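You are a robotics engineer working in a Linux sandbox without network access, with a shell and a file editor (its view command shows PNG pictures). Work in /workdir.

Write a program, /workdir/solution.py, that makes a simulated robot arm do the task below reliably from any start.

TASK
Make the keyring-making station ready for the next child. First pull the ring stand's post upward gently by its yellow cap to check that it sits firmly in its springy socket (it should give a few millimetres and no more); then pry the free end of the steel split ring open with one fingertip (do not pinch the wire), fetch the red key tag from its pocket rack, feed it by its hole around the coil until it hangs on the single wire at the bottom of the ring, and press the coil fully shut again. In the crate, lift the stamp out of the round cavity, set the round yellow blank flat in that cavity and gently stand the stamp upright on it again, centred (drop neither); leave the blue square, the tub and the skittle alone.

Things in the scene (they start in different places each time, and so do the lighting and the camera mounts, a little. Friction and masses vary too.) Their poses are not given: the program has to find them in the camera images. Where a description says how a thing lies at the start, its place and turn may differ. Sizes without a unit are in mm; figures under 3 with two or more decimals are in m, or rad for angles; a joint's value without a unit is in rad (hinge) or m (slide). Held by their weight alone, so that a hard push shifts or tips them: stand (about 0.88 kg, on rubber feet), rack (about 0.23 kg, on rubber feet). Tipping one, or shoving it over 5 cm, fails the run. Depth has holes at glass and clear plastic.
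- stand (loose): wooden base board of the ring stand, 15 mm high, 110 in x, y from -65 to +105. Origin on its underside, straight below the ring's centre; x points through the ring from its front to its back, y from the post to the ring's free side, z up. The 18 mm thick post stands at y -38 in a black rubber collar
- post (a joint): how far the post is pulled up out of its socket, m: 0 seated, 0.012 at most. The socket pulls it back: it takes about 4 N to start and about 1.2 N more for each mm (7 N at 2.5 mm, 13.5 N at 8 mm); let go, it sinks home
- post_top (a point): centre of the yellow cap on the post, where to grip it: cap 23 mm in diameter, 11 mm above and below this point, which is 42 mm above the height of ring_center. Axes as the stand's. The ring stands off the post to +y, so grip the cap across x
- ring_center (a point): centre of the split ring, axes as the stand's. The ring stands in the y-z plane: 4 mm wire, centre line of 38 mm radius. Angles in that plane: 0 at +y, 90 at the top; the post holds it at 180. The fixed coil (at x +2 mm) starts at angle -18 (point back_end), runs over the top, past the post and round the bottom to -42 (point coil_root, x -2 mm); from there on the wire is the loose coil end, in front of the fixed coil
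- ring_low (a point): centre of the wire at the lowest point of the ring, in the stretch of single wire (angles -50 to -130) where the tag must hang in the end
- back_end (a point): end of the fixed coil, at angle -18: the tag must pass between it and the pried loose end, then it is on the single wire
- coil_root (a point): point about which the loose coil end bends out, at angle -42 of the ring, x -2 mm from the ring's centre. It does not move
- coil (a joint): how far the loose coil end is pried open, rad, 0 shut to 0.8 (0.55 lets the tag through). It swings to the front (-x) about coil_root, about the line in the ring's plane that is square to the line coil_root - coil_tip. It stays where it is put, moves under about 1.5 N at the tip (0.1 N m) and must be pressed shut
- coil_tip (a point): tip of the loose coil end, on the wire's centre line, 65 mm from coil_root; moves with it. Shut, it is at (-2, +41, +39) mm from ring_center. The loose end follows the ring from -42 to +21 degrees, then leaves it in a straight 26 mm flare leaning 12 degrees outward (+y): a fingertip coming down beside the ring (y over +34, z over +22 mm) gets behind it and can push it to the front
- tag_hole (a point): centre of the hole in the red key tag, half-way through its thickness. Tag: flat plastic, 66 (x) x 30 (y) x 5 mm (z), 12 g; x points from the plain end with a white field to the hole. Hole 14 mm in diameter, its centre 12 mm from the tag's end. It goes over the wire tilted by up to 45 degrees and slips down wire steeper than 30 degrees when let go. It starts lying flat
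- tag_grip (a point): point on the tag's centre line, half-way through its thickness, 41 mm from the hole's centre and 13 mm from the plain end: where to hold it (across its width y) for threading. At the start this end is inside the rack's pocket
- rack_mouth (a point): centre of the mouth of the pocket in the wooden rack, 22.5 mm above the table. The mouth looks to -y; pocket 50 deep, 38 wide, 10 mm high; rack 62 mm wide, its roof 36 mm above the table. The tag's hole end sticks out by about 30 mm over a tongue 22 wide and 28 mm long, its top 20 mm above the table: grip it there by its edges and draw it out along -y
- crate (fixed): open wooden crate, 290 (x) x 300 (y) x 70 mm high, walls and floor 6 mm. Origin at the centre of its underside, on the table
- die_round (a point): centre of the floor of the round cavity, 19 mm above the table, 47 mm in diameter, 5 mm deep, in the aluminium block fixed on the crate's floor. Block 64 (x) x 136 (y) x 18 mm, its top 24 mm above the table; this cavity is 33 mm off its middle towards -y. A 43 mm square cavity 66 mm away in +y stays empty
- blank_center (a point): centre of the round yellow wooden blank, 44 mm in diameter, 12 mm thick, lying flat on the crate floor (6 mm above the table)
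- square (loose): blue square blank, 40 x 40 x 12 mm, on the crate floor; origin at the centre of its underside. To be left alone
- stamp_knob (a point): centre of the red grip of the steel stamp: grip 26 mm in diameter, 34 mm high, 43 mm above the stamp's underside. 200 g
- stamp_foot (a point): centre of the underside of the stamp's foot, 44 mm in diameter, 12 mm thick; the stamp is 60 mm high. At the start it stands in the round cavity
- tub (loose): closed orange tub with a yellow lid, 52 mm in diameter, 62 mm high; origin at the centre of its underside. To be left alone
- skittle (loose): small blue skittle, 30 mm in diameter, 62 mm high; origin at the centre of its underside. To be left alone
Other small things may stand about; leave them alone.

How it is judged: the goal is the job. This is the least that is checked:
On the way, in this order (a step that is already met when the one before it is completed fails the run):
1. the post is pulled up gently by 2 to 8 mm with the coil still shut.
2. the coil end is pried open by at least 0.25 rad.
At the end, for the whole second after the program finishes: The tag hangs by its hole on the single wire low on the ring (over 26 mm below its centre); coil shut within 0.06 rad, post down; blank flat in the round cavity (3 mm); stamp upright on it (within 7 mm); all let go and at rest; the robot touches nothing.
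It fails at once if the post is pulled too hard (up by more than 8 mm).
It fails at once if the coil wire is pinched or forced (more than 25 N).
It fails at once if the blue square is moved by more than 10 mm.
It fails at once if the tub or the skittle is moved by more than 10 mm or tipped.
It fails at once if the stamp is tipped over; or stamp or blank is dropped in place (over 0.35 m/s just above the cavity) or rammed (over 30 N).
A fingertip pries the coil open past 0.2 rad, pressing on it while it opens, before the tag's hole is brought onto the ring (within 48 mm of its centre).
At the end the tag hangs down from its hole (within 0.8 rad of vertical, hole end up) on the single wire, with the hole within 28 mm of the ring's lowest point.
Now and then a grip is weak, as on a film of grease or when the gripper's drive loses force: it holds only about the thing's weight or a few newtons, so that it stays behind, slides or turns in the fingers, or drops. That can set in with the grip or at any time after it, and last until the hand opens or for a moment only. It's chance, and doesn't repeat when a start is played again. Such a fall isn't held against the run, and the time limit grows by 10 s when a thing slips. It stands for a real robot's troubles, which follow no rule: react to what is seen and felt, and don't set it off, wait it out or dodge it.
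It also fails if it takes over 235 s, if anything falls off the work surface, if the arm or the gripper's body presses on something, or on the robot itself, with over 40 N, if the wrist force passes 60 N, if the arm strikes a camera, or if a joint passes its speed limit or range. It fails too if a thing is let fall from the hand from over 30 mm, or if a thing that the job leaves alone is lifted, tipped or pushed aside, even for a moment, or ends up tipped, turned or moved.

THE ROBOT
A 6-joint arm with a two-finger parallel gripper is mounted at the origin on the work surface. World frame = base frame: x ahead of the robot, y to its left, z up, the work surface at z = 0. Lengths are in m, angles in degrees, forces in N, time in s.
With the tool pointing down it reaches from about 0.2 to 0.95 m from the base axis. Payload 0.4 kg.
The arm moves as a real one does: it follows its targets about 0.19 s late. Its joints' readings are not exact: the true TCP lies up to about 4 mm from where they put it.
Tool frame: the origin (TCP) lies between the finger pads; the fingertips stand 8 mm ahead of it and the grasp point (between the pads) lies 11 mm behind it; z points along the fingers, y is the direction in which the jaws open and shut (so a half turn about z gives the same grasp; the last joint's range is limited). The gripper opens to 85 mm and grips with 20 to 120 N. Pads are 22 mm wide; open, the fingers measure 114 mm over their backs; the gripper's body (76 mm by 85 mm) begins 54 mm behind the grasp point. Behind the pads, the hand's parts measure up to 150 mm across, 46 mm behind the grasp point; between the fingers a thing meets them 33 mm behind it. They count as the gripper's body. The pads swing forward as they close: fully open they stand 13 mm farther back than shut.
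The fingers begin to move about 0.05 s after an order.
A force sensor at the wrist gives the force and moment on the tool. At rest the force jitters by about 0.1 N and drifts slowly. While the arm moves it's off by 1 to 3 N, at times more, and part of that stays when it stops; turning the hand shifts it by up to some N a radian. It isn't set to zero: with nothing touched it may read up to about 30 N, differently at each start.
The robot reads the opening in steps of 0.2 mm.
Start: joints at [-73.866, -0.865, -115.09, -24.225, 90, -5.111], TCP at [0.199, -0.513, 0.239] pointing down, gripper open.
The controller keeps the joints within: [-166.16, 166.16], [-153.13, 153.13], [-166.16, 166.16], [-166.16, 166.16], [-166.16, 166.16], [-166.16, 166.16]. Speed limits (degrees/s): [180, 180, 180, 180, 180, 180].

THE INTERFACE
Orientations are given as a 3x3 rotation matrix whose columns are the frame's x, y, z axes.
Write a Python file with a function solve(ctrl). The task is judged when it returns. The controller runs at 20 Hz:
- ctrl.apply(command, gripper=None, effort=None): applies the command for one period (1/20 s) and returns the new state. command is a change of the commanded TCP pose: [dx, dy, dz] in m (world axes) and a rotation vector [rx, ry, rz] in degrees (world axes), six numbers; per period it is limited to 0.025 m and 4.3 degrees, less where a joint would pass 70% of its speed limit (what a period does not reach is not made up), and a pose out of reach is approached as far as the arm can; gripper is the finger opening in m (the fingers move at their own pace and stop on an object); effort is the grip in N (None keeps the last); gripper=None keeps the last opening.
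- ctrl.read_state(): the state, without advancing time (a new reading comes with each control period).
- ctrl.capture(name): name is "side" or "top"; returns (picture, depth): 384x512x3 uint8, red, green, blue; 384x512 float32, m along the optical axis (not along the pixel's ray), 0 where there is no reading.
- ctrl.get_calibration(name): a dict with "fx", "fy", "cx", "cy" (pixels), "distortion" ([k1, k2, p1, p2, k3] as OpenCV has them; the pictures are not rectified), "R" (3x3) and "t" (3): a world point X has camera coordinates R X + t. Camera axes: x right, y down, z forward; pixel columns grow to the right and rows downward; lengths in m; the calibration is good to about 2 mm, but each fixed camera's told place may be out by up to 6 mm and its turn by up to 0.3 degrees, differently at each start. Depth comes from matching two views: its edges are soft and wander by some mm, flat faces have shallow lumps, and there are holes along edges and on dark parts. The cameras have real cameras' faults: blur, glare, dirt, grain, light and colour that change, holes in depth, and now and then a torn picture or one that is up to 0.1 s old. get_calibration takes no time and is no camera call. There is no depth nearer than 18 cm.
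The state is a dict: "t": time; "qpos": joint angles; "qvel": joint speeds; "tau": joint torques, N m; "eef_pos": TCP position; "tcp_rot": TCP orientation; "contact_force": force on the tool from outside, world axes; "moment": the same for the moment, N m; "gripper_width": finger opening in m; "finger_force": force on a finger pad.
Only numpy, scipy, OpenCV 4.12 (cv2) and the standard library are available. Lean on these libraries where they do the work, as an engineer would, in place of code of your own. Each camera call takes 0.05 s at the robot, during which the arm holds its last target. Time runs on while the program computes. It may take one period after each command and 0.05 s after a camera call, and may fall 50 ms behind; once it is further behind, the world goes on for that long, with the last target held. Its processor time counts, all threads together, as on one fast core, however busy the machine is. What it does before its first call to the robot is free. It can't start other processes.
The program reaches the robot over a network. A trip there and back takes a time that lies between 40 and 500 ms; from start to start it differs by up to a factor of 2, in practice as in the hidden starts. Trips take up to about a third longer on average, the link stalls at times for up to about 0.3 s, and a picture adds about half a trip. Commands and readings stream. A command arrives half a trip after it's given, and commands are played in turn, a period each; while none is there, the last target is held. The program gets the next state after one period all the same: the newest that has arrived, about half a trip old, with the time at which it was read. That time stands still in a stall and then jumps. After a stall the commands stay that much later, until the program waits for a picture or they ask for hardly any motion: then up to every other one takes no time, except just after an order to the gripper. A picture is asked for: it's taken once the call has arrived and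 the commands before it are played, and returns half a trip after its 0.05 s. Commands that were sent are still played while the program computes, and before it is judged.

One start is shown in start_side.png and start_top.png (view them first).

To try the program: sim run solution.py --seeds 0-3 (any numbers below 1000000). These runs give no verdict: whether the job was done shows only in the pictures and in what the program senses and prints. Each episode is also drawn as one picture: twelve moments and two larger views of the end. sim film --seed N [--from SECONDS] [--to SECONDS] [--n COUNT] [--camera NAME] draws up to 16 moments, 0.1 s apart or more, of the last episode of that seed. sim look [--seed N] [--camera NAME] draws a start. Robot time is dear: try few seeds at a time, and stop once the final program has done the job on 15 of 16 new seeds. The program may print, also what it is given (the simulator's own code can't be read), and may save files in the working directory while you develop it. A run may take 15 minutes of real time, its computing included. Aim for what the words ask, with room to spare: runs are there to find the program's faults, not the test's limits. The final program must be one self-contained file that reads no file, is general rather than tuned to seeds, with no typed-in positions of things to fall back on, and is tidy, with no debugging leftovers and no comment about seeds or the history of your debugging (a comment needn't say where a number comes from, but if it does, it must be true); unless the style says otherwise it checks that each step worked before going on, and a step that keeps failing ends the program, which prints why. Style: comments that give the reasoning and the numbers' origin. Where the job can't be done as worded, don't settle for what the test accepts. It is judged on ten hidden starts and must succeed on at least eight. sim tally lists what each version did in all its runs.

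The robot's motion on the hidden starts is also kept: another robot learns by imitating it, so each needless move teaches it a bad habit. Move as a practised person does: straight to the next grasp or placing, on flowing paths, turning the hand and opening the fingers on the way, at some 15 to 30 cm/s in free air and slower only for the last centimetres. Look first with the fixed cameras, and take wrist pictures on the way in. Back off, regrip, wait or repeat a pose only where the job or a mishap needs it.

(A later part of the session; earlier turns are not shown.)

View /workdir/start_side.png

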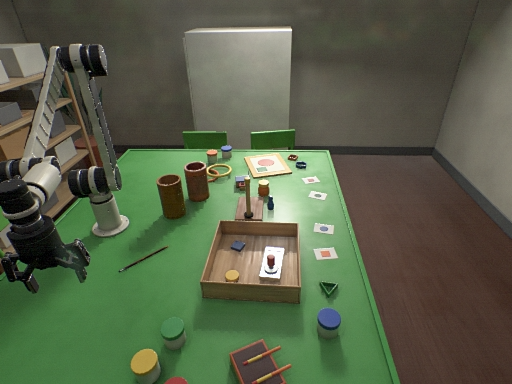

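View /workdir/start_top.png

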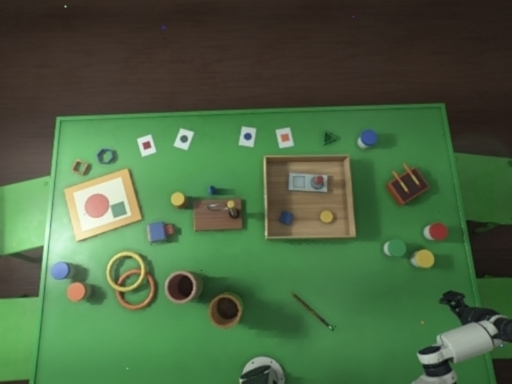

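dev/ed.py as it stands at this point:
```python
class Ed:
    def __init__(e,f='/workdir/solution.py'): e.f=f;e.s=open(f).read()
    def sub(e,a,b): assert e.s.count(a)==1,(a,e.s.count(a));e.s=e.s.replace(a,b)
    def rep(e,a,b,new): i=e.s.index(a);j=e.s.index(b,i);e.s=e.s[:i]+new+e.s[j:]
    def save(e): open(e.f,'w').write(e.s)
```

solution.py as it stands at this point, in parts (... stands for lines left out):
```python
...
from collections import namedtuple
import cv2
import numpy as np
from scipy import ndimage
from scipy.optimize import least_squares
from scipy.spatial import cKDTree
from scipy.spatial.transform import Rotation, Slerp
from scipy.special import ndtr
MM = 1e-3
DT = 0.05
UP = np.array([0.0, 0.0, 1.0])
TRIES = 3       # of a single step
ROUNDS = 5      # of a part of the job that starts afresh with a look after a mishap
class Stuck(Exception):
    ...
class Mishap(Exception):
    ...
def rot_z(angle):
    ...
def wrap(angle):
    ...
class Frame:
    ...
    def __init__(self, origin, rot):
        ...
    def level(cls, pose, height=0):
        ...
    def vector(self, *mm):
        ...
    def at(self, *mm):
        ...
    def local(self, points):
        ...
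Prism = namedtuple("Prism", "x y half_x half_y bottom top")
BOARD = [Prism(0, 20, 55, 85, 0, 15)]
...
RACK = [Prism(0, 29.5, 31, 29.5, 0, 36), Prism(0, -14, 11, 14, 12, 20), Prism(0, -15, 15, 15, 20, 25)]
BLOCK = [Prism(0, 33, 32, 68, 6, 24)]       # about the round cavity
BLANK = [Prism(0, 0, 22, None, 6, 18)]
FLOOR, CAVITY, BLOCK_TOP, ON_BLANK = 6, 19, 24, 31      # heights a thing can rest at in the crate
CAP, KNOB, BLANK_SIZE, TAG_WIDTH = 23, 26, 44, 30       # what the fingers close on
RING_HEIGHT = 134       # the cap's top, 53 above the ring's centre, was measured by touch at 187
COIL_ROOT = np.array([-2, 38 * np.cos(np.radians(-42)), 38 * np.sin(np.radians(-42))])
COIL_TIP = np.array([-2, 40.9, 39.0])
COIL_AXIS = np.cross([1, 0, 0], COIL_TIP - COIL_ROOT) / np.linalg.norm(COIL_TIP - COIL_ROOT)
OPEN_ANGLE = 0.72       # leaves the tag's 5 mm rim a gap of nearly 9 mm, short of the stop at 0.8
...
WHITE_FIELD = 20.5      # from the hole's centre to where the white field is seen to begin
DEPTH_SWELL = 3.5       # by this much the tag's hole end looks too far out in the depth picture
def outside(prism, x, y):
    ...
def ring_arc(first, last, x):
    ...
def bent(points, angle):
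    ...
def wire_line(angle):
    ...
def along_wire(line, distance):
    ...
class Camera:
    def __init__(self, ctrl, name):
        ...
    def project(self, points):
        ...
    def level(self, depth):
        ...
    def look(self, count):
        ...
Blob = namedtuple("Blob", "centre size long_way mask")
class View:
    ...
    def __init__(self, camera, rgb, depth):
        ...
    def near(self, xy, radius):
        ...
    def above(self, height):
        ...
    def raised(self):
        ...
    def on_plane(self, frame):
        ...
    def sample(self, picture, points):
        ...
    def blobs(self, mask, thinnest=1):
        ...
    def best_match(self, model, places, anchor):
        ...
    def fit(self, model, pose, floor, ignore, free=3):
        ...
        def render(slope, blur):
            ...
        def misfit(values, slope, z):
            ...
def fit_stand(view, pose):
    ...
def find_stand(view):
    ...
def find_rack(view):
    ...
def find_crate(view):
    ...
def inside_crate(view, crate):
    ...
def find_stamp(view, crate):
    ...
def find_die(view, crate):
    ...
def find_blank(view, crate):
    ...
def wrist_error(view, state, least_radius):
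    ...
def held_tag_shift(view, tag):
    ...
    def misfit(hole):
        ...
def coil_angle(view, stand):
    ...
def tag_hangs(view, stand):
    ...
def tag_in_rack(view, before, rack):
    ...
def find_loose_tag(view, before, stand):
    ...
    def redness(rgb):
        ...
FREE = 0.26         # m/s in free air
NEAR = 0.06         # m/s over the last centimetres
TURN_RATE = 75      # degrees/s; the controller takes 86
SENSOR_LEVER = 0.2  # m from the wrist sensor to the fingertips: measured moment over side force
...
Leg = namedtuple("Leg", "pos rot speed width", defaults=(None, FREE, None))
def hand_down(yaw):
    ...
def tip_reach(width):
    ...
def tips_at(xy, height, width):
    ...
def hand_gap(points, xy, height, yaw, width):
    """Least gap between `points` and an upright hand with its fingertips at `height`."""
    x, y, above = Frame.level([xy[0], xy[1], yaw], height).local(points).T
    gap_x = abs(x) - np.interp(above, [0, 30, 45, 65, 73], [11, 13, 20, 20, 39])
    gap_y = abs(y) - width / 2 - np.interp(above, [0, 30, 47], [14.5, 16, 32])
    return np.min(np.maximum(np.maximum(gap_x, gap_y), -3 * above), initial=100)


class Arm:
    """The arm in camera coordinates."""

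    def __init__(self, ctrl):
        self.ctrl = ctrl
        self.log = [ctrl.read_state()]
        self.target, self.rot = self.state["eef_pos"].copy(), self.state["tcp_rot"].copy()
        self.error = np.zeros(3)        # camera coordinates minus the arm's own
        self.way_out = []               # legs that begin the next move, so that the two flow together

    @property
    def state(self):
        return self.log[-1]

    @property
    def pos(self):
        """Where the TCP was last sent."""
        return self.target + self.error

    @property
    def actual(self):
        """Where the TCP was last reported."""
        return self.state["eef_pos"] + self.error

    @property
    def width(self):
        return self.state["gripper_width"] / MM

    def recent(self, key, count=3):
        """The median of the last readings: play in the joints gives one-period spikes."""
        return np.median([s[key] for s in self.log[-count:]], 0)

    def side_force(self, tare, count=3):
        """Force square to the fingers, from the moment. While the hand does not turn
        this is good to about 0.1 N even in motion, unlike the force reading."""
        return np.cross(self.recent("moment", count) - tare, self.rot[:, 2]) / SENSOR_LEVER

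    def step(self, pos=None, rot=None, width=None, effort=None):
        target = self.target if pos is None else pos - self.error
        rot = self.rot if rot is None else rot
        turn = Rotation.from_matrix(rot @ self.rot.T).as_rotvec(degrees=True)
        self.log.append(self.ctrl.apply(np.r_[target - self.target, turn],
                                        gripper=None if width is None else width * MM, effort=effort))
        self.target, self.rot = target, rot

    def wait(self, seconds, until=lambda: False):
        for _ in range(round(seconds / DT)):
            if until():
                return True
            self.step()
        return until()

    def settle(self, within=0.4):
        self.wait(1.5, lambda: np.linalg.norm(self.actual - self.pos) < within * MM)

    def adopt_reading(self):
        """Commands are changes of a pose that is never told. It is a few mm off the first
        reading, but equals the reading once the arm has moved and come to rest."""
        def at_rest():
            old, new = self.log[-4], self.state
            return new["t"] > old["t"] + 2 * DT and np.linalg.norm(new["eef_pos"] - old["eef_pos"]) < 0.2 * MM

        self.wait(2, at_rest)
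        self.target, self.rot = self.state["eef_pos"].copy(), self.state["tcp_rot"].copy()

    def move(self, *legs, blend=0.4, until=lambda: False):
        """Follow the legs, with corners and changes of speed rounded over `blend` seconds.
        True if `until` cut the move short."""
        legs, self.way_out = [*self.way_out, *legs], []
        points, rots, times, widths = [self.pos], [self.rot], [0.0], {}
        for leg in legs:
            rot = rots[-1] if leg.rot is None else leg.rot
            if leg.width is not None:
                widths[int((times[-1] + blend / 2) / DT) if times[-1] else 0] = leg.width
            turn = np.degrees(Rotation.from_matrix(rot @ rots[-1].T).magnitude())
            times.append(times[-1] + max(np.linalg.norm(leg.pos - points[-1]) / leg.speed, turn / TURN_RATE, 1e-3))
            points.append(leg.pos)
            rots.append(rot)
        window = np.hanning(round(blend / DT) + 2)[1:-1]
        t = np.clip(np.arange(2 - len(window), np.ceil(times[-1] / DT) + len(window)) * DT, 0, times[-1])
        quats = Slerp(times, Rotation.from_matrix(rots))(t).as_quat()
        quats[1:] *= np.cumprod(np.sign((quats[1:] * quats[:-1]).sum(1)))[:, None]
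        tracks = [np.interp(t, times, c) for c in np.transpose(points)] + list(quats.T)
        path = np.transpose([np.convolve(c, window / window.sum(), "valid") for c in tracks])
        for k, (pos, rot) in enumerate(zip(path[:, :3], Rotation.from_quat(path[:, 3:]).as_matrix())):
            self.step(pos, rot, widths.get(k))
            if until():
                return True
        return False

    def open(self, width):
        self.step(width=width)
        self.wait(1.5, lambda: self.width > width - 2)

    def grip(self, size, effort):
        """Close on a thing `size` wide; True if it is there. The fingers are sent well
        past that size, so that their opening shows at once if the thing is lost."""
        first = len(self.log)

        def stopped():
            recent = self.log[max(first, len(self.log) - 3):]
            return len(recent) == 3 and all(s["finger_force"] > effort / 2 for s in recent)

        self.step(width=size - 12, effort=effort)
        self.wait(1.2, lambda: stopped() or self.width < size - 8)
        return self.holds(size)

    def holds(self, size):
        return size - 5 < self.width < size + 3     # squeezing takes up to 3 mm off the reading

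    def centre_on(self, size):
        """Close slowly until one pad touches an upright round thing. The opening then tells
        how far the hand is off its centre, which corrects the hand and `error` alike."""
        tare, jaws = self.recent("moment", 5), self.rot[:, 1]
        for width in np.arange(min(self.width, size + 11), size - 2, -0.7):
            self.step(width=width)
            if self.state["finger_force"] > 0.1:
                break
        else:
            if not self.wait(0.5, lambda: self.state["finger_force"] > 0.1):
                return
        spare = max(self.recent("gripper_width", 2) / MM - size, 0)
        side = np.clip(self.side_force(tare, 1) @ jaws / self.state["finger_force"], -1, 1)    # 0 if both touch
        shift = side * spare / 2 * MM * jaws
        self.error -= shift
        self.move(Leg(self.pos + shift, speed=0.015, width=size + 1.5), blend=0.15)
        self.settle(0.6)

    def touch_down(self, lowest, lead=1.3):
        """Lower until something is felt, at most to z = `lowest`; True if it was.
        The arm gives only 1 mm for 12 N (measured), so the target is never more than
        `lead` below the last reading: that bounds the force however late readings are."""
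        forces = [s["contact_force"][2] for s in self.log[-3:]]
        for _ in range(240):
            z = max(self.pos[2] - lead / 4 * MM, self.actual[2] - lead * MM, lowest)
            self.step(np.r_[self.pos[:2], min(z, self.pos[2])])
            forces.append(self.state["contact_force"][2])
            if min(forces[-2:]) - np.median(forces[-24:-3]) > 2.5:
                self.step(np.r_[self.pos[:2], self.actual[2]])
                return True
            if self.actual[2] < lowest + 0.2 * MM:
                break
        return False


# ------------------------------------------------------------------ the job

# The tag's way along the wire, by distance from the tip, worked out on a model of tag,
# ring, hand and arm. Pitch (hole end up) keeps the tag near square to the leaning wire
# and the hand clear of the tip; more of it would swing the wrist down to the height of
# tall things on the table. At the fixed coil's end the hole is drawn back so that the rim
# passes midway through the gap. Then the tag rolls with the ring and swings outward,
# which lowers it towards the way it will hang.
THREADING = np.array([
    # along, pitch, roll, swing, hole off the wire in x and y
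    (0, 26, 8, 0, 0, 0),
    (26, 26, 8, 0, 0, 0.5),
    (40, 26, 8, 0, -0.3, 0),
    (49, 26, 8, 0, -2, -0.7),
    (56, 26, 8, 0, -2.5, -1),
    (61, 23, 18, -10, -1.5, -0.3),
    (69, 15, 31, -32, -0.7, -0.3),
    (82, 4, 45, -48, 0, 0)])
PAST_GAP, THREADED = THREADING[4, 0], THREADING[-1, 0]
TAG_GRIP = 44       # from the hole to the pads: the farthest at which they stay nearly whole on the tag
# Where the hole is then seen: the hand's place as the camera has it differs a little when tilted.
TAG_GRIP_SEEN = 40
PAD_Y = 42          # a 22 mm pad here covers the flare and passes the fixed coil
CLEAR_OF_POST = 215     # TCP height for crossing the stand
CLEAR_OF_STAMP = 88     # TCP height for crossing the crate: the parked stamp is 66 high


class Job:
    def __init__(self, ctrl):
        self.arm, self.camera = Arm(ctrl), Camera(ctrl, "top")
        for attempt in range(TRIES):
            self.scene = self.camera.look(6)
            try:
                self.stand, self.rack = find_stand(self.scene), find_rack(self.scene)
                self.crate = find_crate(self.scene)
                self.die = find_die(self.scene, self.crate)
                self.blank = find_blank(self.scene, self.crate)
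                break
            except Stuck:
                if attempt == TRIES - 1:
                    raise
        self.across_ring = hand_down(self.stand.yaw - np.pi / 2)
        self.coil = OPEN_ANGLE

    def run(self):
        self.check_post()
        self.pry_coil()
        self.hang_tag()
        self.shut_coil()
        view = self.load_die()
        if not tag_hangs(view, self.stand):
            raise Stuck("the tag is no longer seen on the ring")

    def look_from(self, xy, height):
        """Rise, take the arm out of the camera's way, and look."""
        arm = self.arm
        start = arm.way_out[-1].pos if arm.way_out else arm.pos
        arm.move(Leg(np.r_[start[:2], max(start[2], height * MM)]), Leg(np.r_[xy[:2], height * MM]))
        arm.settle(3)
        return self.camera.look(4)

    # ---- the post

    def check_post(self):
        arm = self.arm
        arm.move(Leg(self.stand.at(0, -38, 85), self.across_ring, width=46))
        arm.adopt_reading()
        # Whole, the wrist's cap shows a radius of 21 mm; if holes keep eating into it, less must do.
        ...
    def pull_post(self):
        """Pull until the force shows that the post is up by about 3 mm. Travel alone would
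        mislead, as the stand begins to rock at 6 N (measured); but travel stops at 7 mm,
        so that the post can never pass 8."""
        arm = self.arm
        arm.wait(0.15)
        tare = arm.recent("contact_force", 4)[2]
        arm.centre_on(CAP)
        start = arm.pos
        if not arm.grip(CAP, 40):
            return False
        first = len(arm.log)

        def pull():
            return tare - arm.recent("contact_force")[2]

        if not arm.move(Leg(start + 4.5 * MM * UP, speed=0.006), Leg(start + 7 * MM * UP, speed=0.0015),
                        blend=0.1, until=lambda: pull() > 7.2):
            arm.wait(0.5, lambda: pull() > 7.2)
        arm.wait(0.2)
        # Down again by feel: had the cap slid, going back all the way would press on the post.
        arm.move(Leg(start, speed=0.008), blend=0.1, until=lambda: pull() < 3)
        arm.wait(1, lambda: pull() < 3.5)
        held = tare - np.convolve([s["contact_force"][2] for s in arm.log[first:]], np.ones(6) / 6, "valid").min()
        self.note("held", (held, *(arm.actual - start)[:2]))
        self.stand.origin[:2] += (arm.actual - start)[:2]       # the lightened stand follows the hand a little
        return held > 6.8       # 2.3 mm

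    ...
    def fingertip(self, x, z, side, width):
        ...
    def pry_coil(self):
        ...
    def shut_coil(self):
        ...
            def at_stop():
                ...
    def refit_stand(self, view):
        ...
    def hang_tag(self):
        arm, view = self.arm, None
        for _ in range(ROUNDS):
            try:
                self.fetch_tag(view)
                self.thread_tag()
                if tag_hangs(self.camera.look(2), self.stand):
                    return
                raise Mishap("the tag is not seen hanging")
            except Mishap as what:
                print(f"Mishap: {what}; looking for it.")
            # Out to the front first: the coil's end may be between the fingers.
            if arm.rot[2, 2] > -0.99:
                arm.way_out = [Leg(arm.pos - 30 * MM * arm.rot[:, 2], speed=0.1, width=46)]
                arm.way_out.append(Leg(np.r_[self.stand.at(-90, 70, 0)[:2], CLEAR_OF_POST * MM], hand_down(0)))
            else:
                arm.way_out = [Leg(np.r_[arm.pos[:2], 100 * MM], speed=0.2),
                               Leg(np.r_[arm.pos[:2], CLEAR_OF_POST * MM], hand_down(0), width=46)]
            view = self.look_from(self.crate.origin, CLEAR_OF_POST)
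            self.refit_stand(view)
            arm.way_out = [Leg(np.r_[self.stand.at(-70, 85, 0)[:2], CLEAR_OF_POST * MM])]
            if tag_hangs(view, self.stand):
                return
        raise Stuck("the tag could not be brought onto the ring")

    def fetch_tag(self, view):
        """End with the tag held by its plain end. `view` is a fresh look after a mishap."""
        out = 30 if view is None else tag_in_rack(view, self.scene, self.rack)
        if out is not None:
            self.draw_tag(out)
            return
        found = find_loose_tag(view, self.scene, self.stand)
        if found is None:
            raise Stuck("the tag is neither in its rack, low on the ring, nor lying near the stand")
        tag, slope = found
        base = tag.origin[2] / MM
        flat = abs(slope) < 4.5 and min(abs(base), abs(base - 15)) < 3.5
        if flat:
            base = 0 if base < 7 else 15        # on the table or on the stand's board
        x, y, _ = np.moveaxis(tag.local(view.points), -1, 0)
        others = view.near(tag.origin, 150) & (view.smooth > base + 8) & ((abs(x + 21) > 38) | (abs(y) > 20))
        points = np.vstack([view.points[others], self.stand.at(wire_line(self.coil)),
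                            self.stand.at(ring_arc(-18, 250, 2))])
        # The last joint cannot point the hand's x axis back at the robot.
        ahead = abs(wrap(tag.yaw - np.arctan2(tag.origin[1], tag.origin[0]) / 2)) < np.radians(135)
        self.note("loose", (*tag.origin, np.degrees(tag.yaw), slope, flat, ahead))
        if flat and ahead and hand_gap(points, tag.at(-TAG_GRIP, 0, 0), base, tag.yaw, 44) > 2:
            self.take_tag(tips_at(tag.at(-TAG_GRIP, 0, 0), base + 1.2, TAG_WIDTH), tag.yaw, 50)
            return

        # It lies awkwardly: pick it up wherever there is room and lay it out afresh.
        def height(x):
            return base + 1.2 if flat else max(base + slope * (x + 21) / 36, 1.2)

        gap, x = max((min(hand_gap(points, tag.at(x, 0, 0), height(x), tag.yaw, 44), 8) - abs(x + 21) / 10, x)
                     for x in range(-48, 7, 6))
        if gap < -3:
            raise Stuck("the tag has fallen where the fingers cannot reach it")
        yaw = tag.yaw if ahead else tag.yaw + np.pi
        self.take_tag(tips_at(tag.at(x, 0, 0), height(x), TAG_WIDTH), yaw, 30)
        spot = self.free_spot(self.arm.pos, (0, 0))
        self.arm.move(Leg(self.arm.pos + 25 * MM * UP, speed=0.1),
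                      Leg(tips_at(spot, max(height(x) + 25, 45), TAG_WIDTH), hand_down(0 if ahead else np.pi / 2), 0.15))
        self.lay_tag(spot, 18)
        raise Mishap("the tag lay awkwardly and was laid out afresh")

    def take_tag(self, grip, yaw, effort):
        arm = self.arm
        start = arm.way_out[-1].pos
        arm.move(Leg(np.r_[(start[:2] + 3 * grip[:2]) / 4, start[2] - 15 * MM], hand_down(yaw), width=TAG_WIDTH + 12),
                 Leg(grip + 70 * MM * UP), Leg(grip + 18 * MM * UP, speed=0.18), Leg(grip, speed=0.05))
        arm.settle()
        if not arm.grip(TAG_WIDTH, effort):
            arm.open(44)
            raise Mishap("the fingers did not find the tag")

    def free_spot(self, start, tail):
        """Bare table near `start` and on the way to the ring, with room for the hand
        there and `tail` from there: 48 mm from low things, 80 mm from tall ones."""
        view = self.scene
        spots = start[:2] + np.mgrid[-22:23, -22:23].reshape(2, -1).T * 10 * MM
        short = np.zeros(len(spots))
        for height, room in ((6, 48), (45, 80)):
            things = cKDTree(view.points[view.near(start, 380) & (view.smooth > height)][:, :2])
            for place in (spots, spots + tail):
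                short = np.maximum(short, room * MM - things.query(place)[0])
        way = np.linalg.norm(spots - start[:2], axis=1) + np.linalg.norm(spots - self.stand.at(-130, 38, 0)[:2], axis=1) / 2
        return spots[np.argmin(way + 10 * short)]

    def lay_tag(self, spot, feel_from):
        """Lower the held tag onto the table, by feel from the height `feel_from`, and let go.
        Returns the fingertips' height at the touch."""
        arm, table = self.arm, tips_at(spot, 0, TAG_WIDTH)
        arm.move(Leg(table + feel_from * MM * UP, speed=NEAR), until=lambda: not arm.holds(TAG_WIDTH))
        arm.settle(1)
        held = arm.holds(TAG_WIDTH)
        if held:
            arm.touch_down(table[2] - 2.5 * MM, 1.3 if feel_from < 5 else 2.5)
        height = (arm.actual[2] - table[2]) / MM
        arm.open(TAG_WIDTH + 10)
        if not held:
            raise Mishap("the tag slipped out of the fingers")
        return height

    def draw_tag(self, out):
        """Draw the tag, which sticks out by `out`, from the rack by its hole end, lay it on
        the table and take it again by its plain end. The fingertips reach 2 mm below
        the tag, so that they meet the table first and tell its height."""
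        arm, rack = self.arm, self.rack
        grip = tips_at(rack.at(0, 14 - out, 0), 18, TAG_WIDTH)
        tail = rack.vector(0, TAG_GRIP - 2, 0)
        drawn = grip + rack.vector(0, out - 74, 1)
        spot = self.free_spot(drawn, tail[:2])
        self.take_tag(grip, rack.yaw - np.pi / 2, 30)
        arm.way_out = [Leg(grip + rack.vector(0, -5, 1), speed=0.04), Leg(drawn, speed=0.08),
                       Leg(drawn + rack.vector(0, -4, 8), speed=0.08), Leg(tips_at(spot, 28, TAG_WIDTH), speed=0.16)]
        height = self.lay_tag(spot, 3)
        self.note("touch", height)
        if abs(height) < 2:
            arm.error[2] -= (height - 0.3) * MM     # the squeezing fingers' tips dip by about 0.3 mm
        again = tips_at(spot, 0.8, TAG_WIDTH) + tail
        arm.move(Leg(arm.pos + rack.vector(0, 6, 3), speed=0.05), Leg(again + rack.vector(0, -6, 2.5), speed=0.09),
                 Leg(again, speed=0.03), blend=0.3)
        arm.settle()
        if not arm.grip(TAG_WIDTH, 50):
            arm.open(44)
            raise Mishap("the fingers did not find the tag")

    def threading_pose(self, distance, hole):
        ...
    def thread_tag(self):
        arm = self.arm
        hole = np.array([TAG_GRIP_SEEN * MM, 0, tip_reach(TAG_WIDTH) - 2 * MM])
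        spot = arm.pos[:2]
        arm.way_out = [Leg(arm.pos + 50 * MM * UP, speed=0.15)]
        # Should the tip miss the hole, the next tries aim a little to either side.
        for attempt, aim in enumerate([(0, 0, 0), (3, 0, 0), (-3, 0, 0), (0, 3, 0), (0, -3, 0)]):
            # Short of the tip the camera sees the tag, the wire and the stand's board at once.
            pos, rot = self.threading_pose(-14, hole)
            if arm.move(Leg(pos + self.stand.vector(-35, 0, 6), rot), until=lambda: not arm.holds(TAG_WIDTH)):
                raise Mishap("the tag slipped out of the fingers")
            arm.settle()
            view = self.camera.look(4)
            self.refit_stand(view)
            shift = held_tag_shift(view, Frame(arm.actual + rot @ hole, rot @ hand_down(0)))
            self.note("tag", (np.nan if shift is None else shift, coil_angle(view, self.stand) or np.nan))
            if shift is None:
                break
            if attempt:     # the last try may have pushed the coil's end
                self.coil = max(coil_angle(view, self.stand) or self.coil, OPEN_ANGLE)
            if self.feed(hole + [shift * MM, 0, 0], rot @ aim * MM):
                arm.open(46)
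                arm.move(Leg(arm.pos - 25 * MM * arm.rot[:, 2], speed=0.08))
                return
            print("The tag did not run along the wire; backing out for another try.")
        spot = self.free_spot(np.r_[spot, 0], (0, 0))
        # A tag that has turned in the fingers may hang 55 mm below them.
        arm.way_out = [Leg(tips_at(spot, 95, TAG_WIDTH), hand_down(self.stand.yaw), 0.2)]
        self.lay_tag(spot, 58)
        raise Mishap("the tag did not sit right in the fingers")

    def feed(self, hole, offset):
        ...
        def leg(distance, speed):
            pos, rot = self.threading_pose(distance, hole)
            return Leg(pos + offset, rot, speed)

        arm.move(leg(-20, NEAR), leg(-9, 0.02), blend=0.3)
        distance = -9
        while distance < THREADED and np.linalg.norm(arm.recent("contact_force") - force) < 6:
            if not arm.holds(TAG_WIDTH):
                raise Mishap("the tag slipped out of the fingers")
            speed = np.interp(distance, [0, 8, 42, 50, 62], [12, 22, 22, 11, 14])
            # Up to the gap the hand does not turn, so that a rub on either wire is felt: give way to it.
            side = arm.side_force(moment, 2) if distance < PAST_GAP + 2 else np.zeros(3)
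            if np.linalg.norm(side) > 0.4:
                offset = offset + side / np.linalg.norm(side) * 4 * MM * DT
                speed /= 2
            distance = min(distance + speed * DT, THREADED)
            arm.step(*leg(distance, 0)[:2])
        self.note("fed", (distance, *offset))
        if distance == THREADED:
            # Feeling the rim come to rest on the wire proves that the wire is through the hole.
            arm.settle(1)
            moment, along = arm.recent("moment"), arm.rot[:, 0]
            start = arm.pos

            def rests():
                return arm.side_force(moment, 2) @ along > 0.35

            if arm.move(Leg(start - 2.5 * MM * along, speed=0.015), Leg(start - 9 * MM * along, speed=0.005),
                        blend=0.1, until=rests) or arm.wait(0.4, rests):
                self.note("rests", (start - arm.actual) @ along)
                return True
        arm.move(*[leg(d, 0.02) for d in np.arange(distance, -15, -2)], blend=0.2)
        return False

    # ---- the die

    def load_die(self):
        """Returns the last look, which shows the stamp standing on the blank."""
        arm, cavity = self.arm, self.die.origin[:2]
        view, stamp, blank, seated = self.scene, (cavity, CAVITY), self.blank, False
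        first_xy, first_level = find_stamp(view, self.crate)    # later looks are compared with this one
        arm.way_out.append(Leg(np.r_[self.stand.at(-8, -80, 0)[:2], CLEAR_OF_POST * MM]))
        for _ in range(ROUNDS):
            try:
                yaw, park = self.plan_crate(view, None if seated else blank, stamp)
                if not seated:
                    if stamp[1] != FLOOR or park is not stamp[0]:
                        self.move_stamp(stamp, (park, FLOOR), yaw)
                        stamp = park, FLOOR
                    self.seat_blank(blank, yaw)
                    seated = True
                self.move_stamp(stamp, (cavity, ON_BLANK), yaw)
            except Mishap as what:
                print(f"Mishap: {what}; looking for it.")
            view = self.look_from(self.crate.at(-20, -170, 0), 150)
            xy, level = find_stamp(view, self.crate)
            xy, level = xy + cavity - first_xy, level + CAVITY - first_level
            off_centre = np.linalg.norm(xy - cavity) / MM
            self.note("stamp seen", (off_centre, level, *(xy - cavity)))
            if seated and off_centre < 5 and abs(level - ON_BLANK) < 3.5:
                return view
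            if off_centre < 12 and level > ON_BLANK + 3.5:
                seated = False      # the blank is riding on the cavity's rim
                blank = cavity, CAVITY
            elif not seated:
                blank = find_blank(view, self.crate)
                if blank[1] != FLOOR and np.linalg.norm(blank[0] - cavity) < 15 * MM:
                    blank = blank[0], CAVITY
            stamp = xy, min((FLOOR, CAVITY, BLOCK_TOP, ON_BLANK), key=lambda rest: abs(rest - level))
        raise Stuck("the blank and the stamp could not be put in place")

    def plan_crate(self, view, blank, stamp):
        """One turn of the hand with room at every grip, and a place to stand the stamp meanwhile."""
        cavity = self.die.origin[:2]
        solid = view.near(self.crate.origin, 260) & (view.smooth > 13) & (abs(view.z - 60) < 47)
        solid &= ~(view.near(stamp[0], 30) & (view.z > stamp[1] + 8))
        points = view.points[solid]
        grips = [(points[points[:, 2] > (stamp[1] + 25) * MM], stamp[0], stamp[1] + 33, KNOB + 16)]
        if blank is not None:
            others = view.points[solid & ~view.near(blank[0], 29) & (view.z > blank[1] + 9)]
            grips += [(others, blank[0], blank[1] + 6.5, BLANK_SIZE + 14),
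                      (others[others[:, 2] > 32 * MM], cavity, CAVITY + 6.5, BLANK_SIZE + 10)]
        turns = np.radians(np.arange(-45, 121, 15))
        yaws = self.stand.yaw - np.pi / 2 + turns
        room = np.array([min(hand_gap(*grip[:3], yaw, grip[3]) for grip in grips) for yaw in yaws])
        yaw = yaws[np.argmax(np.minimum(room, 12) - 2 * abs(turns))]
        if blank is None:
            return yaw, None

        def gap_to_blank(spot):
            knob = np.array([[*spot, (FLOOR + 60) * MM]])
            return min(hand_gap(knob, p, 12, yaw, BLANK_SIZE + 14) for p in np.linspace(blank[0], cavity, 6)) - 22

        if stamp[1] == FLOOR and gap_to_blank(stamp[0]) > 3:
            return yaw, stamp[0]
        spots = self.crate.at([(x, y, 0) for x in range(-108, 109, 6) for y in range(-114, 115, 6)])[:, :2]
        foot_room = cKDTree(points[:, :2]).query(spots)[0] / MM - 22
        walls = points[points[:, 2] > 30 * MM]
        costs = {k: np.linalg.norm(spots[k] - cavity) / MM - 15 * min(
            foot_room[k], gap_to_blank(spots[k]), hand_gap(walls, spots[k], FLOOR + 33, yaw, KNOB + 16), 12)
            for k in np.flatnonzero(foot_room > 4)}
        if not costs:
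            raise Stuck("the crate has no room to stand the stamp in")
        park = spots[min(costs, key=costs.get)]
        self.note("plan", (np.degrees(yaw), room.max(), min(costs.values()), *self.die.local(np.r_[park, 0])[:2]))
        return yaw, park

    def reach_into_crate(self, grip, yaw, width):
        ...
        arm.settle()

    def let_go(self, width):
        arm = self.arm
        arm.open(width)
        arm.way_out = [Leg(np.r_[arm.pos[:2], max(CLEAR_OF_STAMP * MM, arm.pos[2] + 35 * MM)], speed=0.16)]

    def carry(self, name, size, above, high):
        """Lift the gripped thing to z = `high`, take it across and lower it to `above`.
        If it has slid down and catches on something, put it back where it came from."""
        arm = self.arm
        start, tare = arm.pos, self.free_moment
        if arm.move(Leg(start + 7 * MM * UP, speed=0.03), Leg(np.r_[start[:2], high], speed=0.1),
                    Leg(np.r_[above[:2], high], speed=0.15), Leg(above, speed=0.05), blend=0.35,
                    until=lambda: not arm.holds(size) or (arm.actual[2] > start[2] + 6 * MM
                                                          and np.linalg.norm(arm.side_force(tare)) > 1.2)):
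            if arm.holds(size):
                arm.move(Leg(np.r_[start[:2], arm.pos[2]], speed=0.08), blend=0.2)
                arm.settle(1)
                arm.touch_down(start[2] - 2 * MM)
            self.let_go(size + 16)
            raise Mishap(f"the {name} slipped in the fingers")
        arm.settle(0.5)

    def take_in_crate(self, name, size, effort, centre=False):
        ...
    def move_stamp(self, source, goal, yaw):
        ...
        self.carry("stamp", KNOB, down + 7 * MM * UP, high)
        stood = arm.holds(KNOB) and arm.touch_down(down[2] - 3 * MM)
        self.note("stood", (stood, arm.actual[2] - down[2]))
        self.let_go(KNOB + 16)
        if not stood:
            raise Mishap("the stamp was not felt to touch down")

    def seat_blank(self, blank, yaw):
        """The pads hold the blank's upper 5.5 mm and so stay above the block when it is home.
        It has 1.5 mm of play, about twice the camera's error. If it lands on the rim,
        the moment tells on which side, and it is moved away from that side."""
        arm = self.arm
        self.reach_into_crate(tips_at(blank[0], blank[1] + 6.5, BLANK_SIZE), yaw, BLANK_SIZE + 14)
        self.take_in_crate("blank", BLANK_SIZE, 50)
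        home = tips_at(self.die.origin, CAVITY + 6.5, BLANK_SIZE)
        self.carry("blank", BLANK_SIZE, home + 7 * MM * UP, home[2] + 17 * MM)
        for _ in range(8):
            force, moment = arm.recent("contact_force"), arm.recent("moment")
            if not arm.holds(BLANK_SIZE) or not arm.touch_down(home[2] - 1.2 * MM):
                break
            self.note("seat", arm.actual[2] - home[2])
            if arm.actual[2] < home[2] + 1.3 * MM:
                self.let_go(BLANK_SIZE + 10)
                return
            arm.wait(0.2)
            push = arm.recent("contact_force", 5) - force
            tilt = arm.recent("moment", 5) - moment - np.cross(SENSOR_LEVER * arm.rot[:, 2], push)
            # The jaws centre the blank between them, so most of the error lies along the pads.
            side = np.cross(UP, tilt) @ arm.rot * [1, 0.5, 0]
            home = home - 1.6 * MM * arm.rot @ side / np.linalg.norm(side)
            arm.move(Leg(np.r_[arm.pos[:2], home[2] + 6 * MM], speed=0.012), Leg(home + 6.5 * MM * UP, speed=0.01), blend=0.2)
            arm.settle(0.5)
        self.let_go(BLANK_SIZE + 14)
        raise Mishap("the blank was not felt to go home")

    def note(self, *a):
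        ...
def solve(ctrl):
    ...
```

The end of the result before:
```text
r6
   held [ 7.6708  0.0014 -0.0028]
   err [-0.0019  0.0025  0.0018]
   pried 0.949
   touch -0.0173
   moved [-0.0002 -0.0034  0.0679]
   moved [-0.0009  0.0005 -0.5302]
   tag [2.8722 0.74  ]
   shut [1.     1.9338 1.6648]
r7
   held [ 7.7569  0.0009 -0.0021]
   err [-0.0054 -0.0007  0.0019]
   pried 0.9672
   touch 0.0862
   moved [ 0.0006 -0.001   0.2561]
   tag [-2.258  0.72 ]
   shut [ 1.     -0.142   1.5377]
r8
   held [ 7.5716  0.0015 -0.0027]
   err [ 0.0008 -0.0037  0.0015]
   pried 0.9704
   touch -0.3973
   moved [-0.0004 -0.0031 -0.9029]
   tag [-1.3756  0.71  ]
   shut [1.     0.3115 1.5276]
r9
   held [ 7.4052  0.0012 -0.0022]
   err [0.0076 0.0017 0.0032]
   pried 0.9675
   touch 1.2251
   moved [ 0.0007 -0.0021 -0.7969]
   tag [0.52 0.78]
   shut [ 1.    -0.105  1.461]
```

```bash
cd /workdir/dev && cat > e20.py <<'E'
from ed import Ed
e=Ed()
# ---- Arm
e.sub('''        self.way_out = []               # legs that begin the next move, so that the two flow together
''','''        self.way_out = []               # legs that begin the next move, so that the two flow together
        self.size = self.effort = 0     # of the last grip
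        self.slipped = False            # whether that grip has gone slack since, if only for a moment
''')
e.sub('''        self.target, self.rot = target, rot

''','''        self.target, self.rot = target, rot
        self.slipped |= self.state["finger_force"] < self.effort / 2

''')
e.rep('''        self.step(width=size - 12, effort=effort)''','''    def centre_on''','''        self.size, self.effort = size, effort
        self.step(width=size - 12, effort=effort)
        self.wait(1.2, lambda: stopped() or self.width < size - 8)
        self.slipped = not stopped()
        return self.holds()

    def holds(self):
        return self.size - 5 < self.width < self.size + 3       # squeezing takes up to 3 mm off the reading

''')
e.rep('''    def touch_down(''','''# ------------------------------------------------------------------ the job''','''    def touch_down(self, lowest, lead=1.3):
        """Lower until something is felt, at most to z = `lowest`; True if it was.
        The arm gives only 1 mm for 12 N (measured), so the target is never more than
        `lead` below the last reading: that bounds the force however late readings are."""
        first = len(self.log) - 3
        while self.actual[2] > lowest + 0.2 * MM:
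            z = max(self.pos[2] - lead / 4 * MM, self.actual[2] - lead * MM, lowest)
            self.step(np.r_[self.pos[:2], min(z, self.pos[2])])
            states = self.log[first:][-30:]
            forces = [s["contact_force"][2] for s in states]
            # A touch that was there from the start shows no rise in force, only a standstill.
            stalled = len(states) == 30 and states[0]["eef_pos"][2] - states[-1]["eef_pos"][2] < 0.2 * MM
            if stalled or min(forces[-2:]) - np.median(forces[:-3]) > 2.5:
                self.step(np.r_[self.pos[:2], self.actual[2]])
                return True
        return False


''')
e.sub('''(61, 23, 18, -10, -1.5, -0.3),
    (69, 15, 31, -32, -0.7, -0.3),
    (82, 4, 45, -48, 0, 0)])''','''(61, 23, 18, -16, -1.5, -0.3),
    (69, 15, 31, -40, -0.7, -0.3),
    (82, 4, 45, -49, 0, 0)])''')
e.sub('''CLEAR_OF_STAMP = 88     # TCP height for crossing the crate: the parked stamp is 66 high''',
'''CLEAR_OF_STAMP = 100    # TCP height for crossing the crate: the parked stamp is 66 high, and corners are cut''')
# ---- common
e.sub('''    # ---- the post
''','''    def take(self, name, size, effort):
        if not self.arm.grip(size, effort):
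            self.arm.open(size + 14)
            raise Mishap(f"the fingers did not find the {name}")

    def pick_up(self, name, size, effort, legs, until=lambda: False):
        """Grip what is between the fingers and carry it along `legs`; True if it was lost
        on the way or `until` cut the move short. If the grip gives way at lift-off, the
        thing is still in its place, so it is gripped anew there."""
        arm, start = self.arm, self.arm.pos

        def gave_way():
            return arm.slipped and np.linalg.norm(arm.actual - start) < 14 * MM

        for _ in range(TRIES):
            self.take(name, size, effort)
            stopped = arm.move(*legs, blend=0.35, until=lambda: gave_way() or not arm.holds() or until())
            if not (stopped and gave_way()):
                return stopped
            print(f"The grip on the {name} gave way at lift-off; gripping it anew.")
            self.put_back(start)
            if arm.touch_down(start[2], 2) and arm.actual[2] > start[2] + 1.5 * MM:
                break       # an open finger has come down on it
        raise Mishap(f"the {name} would not come up")

    def put_back(self, start):
        """Go back over `start`, lower whatever is still held by feel, and open the fingers."""
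        arm = self.arm
        arm.move(Leg(np.r_[start[:2], arm.pos[2]], speed=0.08), blend=0.2)
        arm.settle(1)
        if arm.holds():
            arm.touch_down(start[2], 1.6)
        arm.open(arm.size + 14)

    # ---- the post
''')
e.sub('''        self.stand.origin[:2] += (arm.actual - start)[:2]       # the lightened stand follows the hand a little
''','''        # The lightened stand slides: along its length nearly twice as far as it draws the hand (measured).
        self.stand.origin += self.stand.vector((arm.actual - start) @ self.stand.rot / MM * [1, 1.8, 0])
''')
# ---- tag
e.rep('''            # Out to the front first''','''            if tag_hangs(view, self.stand):''','''            if arm.rot[2, 2] > -0.99:       # at the ring, where the coil's end may be between the fingers
                arm.way_out = [Leg(arm.pos - 30 * MM * arm.rot[:, 2], speed=0.1, width=46),
                               Leg(np.r_[self.stand.at(-90, 70, 0)[:2], CLEAR_OF_POST * MM], hand_down(self.stand.yaw))]
            view = self.look_from(self.stand.at(-70, -180, 0), CLEAR_OF_POST)
            self.refit_stand(view)
            arm.way_out = [Leg(np.r_[self.stand.at(-70, 85, 0)[:2], CLEAR_OF_POST * MM])]
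''')
e.sub('''        """End with the tag held by its plain end. `view` is a fresh look after a mishap."""''',
'''        """End with the open fingers about the tag's plain end. `view` is a fresh look after a mishap."""''')
e.rep('''        if flat and ahead and hand_gap(''','''    def free_spot''','''        if flat and ahead and hand_gap(points, tag.at(-TAG_GRIP, 0, 0), base, tag.yaw, 44) > 2:
            self.reach_for_loose_tag(tips_at(tag.at(-TAG_GRIP, 0, 0), base + 1.2, TAG_WIDTH), tag.yaw)
            return

        # It lies awkwardly: pick it up wherever there is room and lay it out afresh.
        def height(x):
            return base + 1.2 if flat else max(base + slope * (x + 21) / 36, 1.2)

        gap, x = max((min(hand_gap(points, tag.at(x, 0, 0), height(x), tag.yaw, 44), 8) - abs(x + 21) / 10, x)
                     for x in range(-48, 7, 6))
        if gap < -3:
            raise Stuck("the tag has fallen where the fingers cannot reach it")
        grip = tips_at(tag.at(x, 0, 0), height(x), TAG_WIDTH)
        self.reach_for_loose_tag(grip, wrap(tag.yaw if ahead else tag.yaw + np.pi))
        spot = self.free_spot(grip, (0, 0))
        across = Leg(tips_at(spot, max(height(x) + 25, 45), TAG_WIDTH), hand_down(0 if ahead else np.pi / 2), 0.15)
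        self.pick_up("tag", TAG_WIDTH, 30, [Leg(grip + 25 * MM * UP, speed=NEAR), across])
        self.lay_tag(spot, 18)
        raise Mishap("the tag lay awkwardly and was laid out afresh")

    def reach_for_tag(self, grip, yaw):
        arm = self.arm
        start = arm.way_out[-1].pos
        arm.move(Leg(np.r_[(start[:2] + 3 * grip[:2]) / 4, start[2] - 15 * MM], hand_down(yaw), width=TAG_WIDTH + 12),
                 Leg(grip + 70 * MM * UP), Leg(grip + 18 * MM * UP, speed=0.18), Leg(grip, speed=0.05))
        arm.settle()

    def reach_for_loose_tag(self, grip, yaw):
        """A fallen tag's place is less sure, so the last stretch is made by feel."""
        arm = self.arm
        # Half of the turn is made beforehand, so that it never takes the way round that the last joint forbids.
        halfway = (np.arctan2(arm.rot[1, 0], arm.rot[0, 0]) + yaw) / 2
        arm.way_out[-1] = arm.way_out[-1]._replace(rot=hand_down(halfway))
        self.reach_for_tag(grip + 5 * MM * UP, yaw)
        if arm.touch_down(grip[2], 2) and arm.actual[2] > grip[2] + 1.5 * MM:
            raise Mishap("a finger came down on something beside the tag")

''')
e.sub('''until=lambda: not arm.holds(TAG_WIDTH))
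        arm.settle(1)
        held = arm.holds(TAG_WIDTH)
        if held:
            arm.touch_down(table[2] - 2.5 * MM, 1.3 if feel_from < 5 else 2.5)
        height = (arm.actual[2] - table[2]) / MM
        arm.open(TAG_WIDTH + 10)
        if not held:
            raise Mishap("the tag slipped out of the fingers")
''','''until=lambda: not arm.holds())
        arm.settle(1)
        if arm.holds():
            arm.touch_down(table[2] - 2.5 * MM, 1.3 if feel_from < 5 else 2.5)
        height, slipped = (arm.actual[2] - table[2]) / MM, arm.slipped
        arm.open(TAG_WIDTH + 10)
        if slipped:
            raise Mishap("the tag slipped in the fingers")
''')
e.rep('''        grip = tips_at(rack.at(0, 14 - out, 0)''','''        height = self.lay_tag(spot, 3)''','''        grip = tips_at(rack.at(0, 13 - out, 0), 18, TAG_WIDTH)
        tail = rack.vector(0, TAG_GRIP - 1, 0)
        drawn = grip + rack.vector(0, out - 74, 1)
        spot = self.free_spot(drawn, tail[:2])
        self.reach_for_tag(grip, rack.yaw - np.pi / 2)
        self.take("tag", TAG_WIDTH, 30)
        # Until it is 55 mm out the tag lies safely on the tongue: if the grip gives way, it is left there.
        if arm.move(Leg(grip + rack.vector(0, -5, 1), speed=0.04), Leg(drawn, speed=0.08),
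                    Leg(drawn + rack.vector(0, -4, 8), speed=0.08), Leg(tips_at(spot, 28, TAG_WIDTH), speed=0.16),
                    until=lambda: arm.slipped and np.linalg.norm(arm.pos - grip) < (55 - out) * MM):
            arm.open(TAG_WIDTH + 12)
            raise Mishap("the tag slipped in the fingers")
''')
e.save()
E
python3 e20.py && grep -n "holds(" ../solution.py
```

```text
615:        return self.holds()
617:    def holds(self):
733:            stopped = arm.move(*legs, blend=0.35, until=lambda: gave_way() or not arm.holds() or until())
747:        if arm.holds():
974:        arm.move(Leg(table + feel_from * MM * UP, speed=NEAR), until=lambda: not arm.holds())
976:        if arm.holds():
1029:            if arm.move(Leg(pos + self.stand.vector(-35, 0, 6), rot), until=lambda: not arm.holds(TAG_WIDTH)):
1064:            if not arm.holds(TAG_WIDTH):
1184:                    until=lambda: not arm.holds(size) or (arm.actual[2] > start[2] + 6 * MM
1186:            if arm.holds(size):
1213:        stood = arm.holds(KNOB) and arm.touch_down(down[2] - 3 * MM)
1230:            if not arm.holds(BLANK_SIZE) or not arm.touch_down(home[2] - 1.2 * MM):
```

```bash
cd /workdir/dev && cat > e21.py <<'E'
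from ed import Ed
e=Ed()
e.sub('''        self.pick_up("tag", TAG_WIDTH, 30, [Leg(grip + 25 * MM * UP, speed=NEAR), across])
        self.lay_tag(spot, 18)
''','''        self.pick_up("tag", TAG_WIDTH, 30, [Leg(grip + 25 * MM * UP, speed=NEAR), across,
                                            Leg(tips_at(spot, 18, TAG_WIDTH), speed=NEAR)])
        self.lay_tag(2.5)
''')
e.rep('''    def lay_tag(''','''    def draw_tag''','''    def lay_tag(self, lead):
        """Lower the held tag onto the table by feel and let go. Returns the fingertips' height there."""
        arm, table = self.arm, tip_reach(TAG_WIDTH)
        arm.settle(1)
        if arm.holds():
            arm.touch_down(table - 2.5 * MM, lead)
        height, slipped = (arm.actual[2] - table) / MM, arm.slipped
        arm.open(TAG_WIDTH + 10)
        if slipped:
            raise Mishap("the tag slipped in the fingers")
        return height

''')
e.rep('''        # Until it is 55 mm out''','''        self.note("touch"''','''
        def give_up():      # until it is 55 mm out, the tag can be left lying safely on the tongue
            return not arm.holds() or (arm.slipped and np.linalg.norm(arm.pos - grip) < (55 - out) * MM)

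        if arm.move(Leg(grip + rack.vector(0, -5, 1), speed=0.04), Leg(drawn, speed=0.08),
                    Leg(drawn + rack.vector(0, -4, 8), speed=0.08), Leg(tips_at(spot, 28, TAG_WIDTH), speed=0.16),
                    Leg(tips_at(spot, 3, TAG_WIDTH), speed=NEAR), until=give_up):
            arm.open(TAG_WIDTH + 12)
            raise Mishap("the tag slipped in the fingers")
        height = self.lay_tag(1.3)
''')
e.sub('''        arm.settle()
        if not arm.grip(TAG_WIDTH, 50):
            arm.open(44)
            raise Mishap("the fingers did not find the tag")
''','''        arm.settle()
''')
e.rep('''        spot = arm.pos[:2]
        arm.way_out = [Leg(arm.pos + 50''','''            arm.settle()
            view = self.camera.look(4)''','''        start = arm.pos

        def to_ring():
            """Short of the tip the camera sees the tag, the wire and the stand's board at once."""
            pos, rot = self.threading_pose(-14, hole)
            return Leg(pos + self.stand.vector(-35, 0, 6), rot)

        self.pick_up("tag", TAG_WIDTH, 50, [Leg(start + 7 * MM * UP, speed=0.04),
                                            Leg(start + 50 * MM * UP, speed=0.15), to_ring()])
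        # Should the tip miss the hole, the next tries aim a little to either side.
        for attempt, aim in enumerate([(0, 0, 0), (3, 0, 0), (-3, 0, 0), (0, 3, 0), (0, -3, 0)]):
            if attempt:
                arm.move(to_ring()._replace(speed=NEAR))
            if not arm.holds():
                raise Mishap("the tag slipped out of the fingers")
''')
e.rep('''            shift = held_tag_shift(view''','''            if attempt:     # the last''','''            shift = held_tag_shift(view, Frame(arm.actual + arm.rot @ hole, arm.rot @ hand_down(0)))
            self.note("tag", (np.nan if shift is None else shift, coil_angle(view, self.stand) or np.nan))
            arm.slipped = False     # the look has caught up with any slip so far,
            arm.step()              # but a grip that is still slack needs renewing
            if shift is None or arm.slipped:
                break
''')
e.sub("rot @ aim * MM):","arm.rot @ aim * MM):")
e.rep('''        spot = self.free_spot(np.r_[spot, 0], (0, 0))''','''        raise Mishap("the tag did not sit''','''        # A tag that has turned in the fingers may hang 55 mm below them.
        spot = self.free_spot(start, (0, 0))
        arm.move(Leg(tips_at(spot, 95, TAG_WIDTH), hand_down(self.stand.yaw), 0.2),
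                 Leg(tips_at(spot, 58, TAG_WIDTH), speed=NEAR), until=lambda: not arm.holds())
        self.lay_tag(2.5)
''')
e.sub('''            if not arm.holds(TAG_WIDTH):
                raise Mishap("the tag slipped out of the fingers")
            speed =''','''            if not arm.holds():
                raise Mishap("the tag slipped out of the fingers")
            if arm.slipped and distance < 10:       # farther on, the wire itself guides the hole
                break
            speed =''')
e.sub('''            if arm.move(Leg(start - 2.5''','''            if arm.slipped:     # then there is no telling by feel; the look that follows will show
                return True
            if arm.move(Leg(start - 2.5''')
# ---- crate
e.rep('''        turns = np.radians(np.arange(-45, 121, 15))''','''        spots = self.crate.at([(x, y, 0)''','''        turns = np.radians(np.arange(-45, 121, 15))
        yaws = self.stand.yaw - np.pi / 2 + turns
        room = np.array([min(hand_gap(*grip[:3], yaw, grip[3]) for grip in grips) for yaw in yaws])

        def best_yaw(room):
            return yaws[np.argmax(np.minimum(room, 12) - 2 * abs(turns))]

        def gap_to_blank(spot, yaw):
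            """Between a stamp standing at `spot` and the hand that carries the blank."""
            knob = np.array([[*spot, (FLOOR + 60) * MM]])
            return min(hand_gap(knob, p, 12, yaw, BLANK_SIZE + 14) for p in np.linspace(blank[0], cavity, 6)) - 22

        yaw = best_yaw(room)
        if blank is None:
            return yaw, None
        if stamp[1] == FLOOR:       # it may stay where it stands if there is room
            room = np.minimum(room, [gap_to_blank(stamp[0], turned) for turned in yaws])
            if room.max() > 3:
                return best_yaw(room), None
''')
e.sub("foot_room[k], gap_to_blank(spots[k]),","foot_room[k], gap_to_blank(spots[k], yaw),")
e.sub('''"""One turn of the hand with room at every grip, and a place to stand the stamp meanwhile."""''',
'''"""One turn of the hand with room at every grip, and a place to stand the stamp
        while the blank is seated (None if it need not be moved for that)."""''')
e.sub('''                if not seated:
                    if stamp[1] != FLOOR or park is not stamp[0]:
                        self.move_stamp(stamp, (park, FLOOR), yaw)
                        stamp = park, FLOOR
''','''                if park is not None:
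                    self.move_stamp(stamp, (park, FLOOR), yaw)
                    stamp = park, FLOOR
                if not seated:
''')
e.rep('''    def carry(''','''    def seat_blank''','''    def carry(self, name, size, effort, above, high, from_cavity=False):
        """Grip the thing, lift it to z = `high`, take it across and lower it to `above`.
        If it has slid down unfelt and catches on something, put it back where it came from."""
        arm = self.arm
        tare = arm.recent("moment")
        if from_cavity:     # the stamp there marks the cavity's centre for the arm
            arm.centre_on(size)
        start = arm.pos
        top, over = np.r_[start[:2], high], np.r_[above[:2], high]
        lift = Leg(top, speed=0.1)
        if from_cavity:     # should it stay behind, a slow start sideways finds out before pulling it over
            lift = Leg(top + 7 * MM * (over - top) / max(np.linalg.norm(over - top), 7 * MM), speed=0.018)

        def caught():       # carried freely, it gives 0.4 N at most (measured)
            return arm.actual[2] > start[2] + 8 * MM and np.linalg.norm(arm.side_force(tare)) > 0.9

        def hangs_low():    # then the whole way down is left to be made by feel
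            return arm.slipped and np.linalg.norm(arm.pos[:2] - above[:2]) < 0.3 * MM

        self.pick_up(name, size, effort, [Leg(start + 8 * MM * UP, speed=0.03), lift, Leg(over, speed=0.15),
                                          Leg(above, speed=0.05)], until=lambda: caught() or hangs_low())
        if not arm.holds():
            self.let_go(size + 16)
            raise Mishap(f"the {name} slipped out of the fingers")
        if caught():
            self.put_back(start)
            raise Mishap(f"the {name} caught on something")
        arm.settle(0.5)

    def move_stamp(self, source, goal, yaw):
        """The pads hold the upper 27 mm of the knob. The foot passes only 8 mm over what is
        in its way, so that a slip is a short fall, and makes its last 8 mm down by feel."""
        arm = self.arm
        grip, down = (tips_at(xy, level + 33, KNOB) for xy, level in (source, goal))
        from_cavity = source[1] == CAVITY
        self.reach_into_crate(grip, yaw, KNOB + (12 if from_cavity else 16))
        high = tips_at(goal[0], max(source[1], goal[1], BLOCK_TOP) + 8 + 33, KNOB)[2]
        self.carry("stamp", KNOB, 25, down + 8 * MM * UP, high, from_cavity)
        stood = arm.touch_down(down[2] - 3 * MM) and not arm.slipped
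        self.note("stood", (stood, arm.actual[2] - down[2]))
        self.let_go(KNOB + 16)
        if not stood:
            raise Mishap("the stamp was not felt to touch down in a firm grip")

''')
e.sub('''        self.take_in_crate("blank", BLANK_SIZE, 50)
''','')
e.sub('''self.carry("blank", BLANK_SIZE, home''','''self.carry("blank", BLANK_SIZE, 50, home''')
e.sub("if not arm.holds(BLANK_SIZE) or","if not arm.holds() or")
e.save()
E
python3 e21.py && python3 -c "
import sys;sys.path.insert(0,'/workdir');import solution" && sed -n '/def load_die/,/def plan_crate/p' ../solution.py
```

```text
    def load_die(self):
        """Returns the last look, which shows the stamp standing on the blank."""
        arm, cavity = self.arm, self.die.origin[:2]
        view, stamp, blank, seated = self.scene, (cavity, CAVITY), self.blank, False
        first_xy, first_level = find_stamp(view, self.crate)    # later looks are compared with this one
        arm.way_out.append(Leg(np.r_[self.stand.at(-8, -80, 0)[:2], CLEAR_OF_POST * MM]))
        for _ in range(ROUNDS):
            try:
                yaw, park = self.plan_crate(view, None if seated else blank, stamp)
                if park is not None:
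                    self.move_stamp(stamp, (park, FLOOR), yaw)
                    stamp = park, FLOOR
                if not seated:
                    self.seat_blank(blank, yaw)
                    seated = True
                self.move_stamp(stamp, (cavity, ON_BLANK), yaw)
            except Mishap as what:
                print(f"Mishap: {what}; looking for it.")
            view = self.look_from(self.crate.at(-20, -170, 0), 150)
            xy, level = find_stamp(view, self.crate)
            xy, level = xy + cavity - first_xy, level + CAVITY - first_level
            off_centre = np.linalg.norm(xy - cavity) / MM
            self.note("stamp seen", (off_centre, level, *(xy - cavity)))
            if seated and off_centre < 5 and abs(level - ON_BLANK) < 3.5:
                return view
            if off_centre < 12 and level > ON_BLANK + 3.5:
                seated = False      # the blank is riding on the cavity's rim
                blank = cavity, CAVITY
            elif not seated:
                blank = find_blank(view, self.crate)
                if blank[1] != FLOOR and np.linalg.norm(blank[0] - cavity) < 15 * MM:
                    blank = blank[0], CAVITY
            stamp = xy, min((FLOOR, CAVITY, BLOCK_TOP, ON_BLANK), key=lambda rest: abs(rest - level))
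        raise Stuck("the blank and the stamp could not be put in place")

    def plan_crate(self, view, blank, stamp):
```

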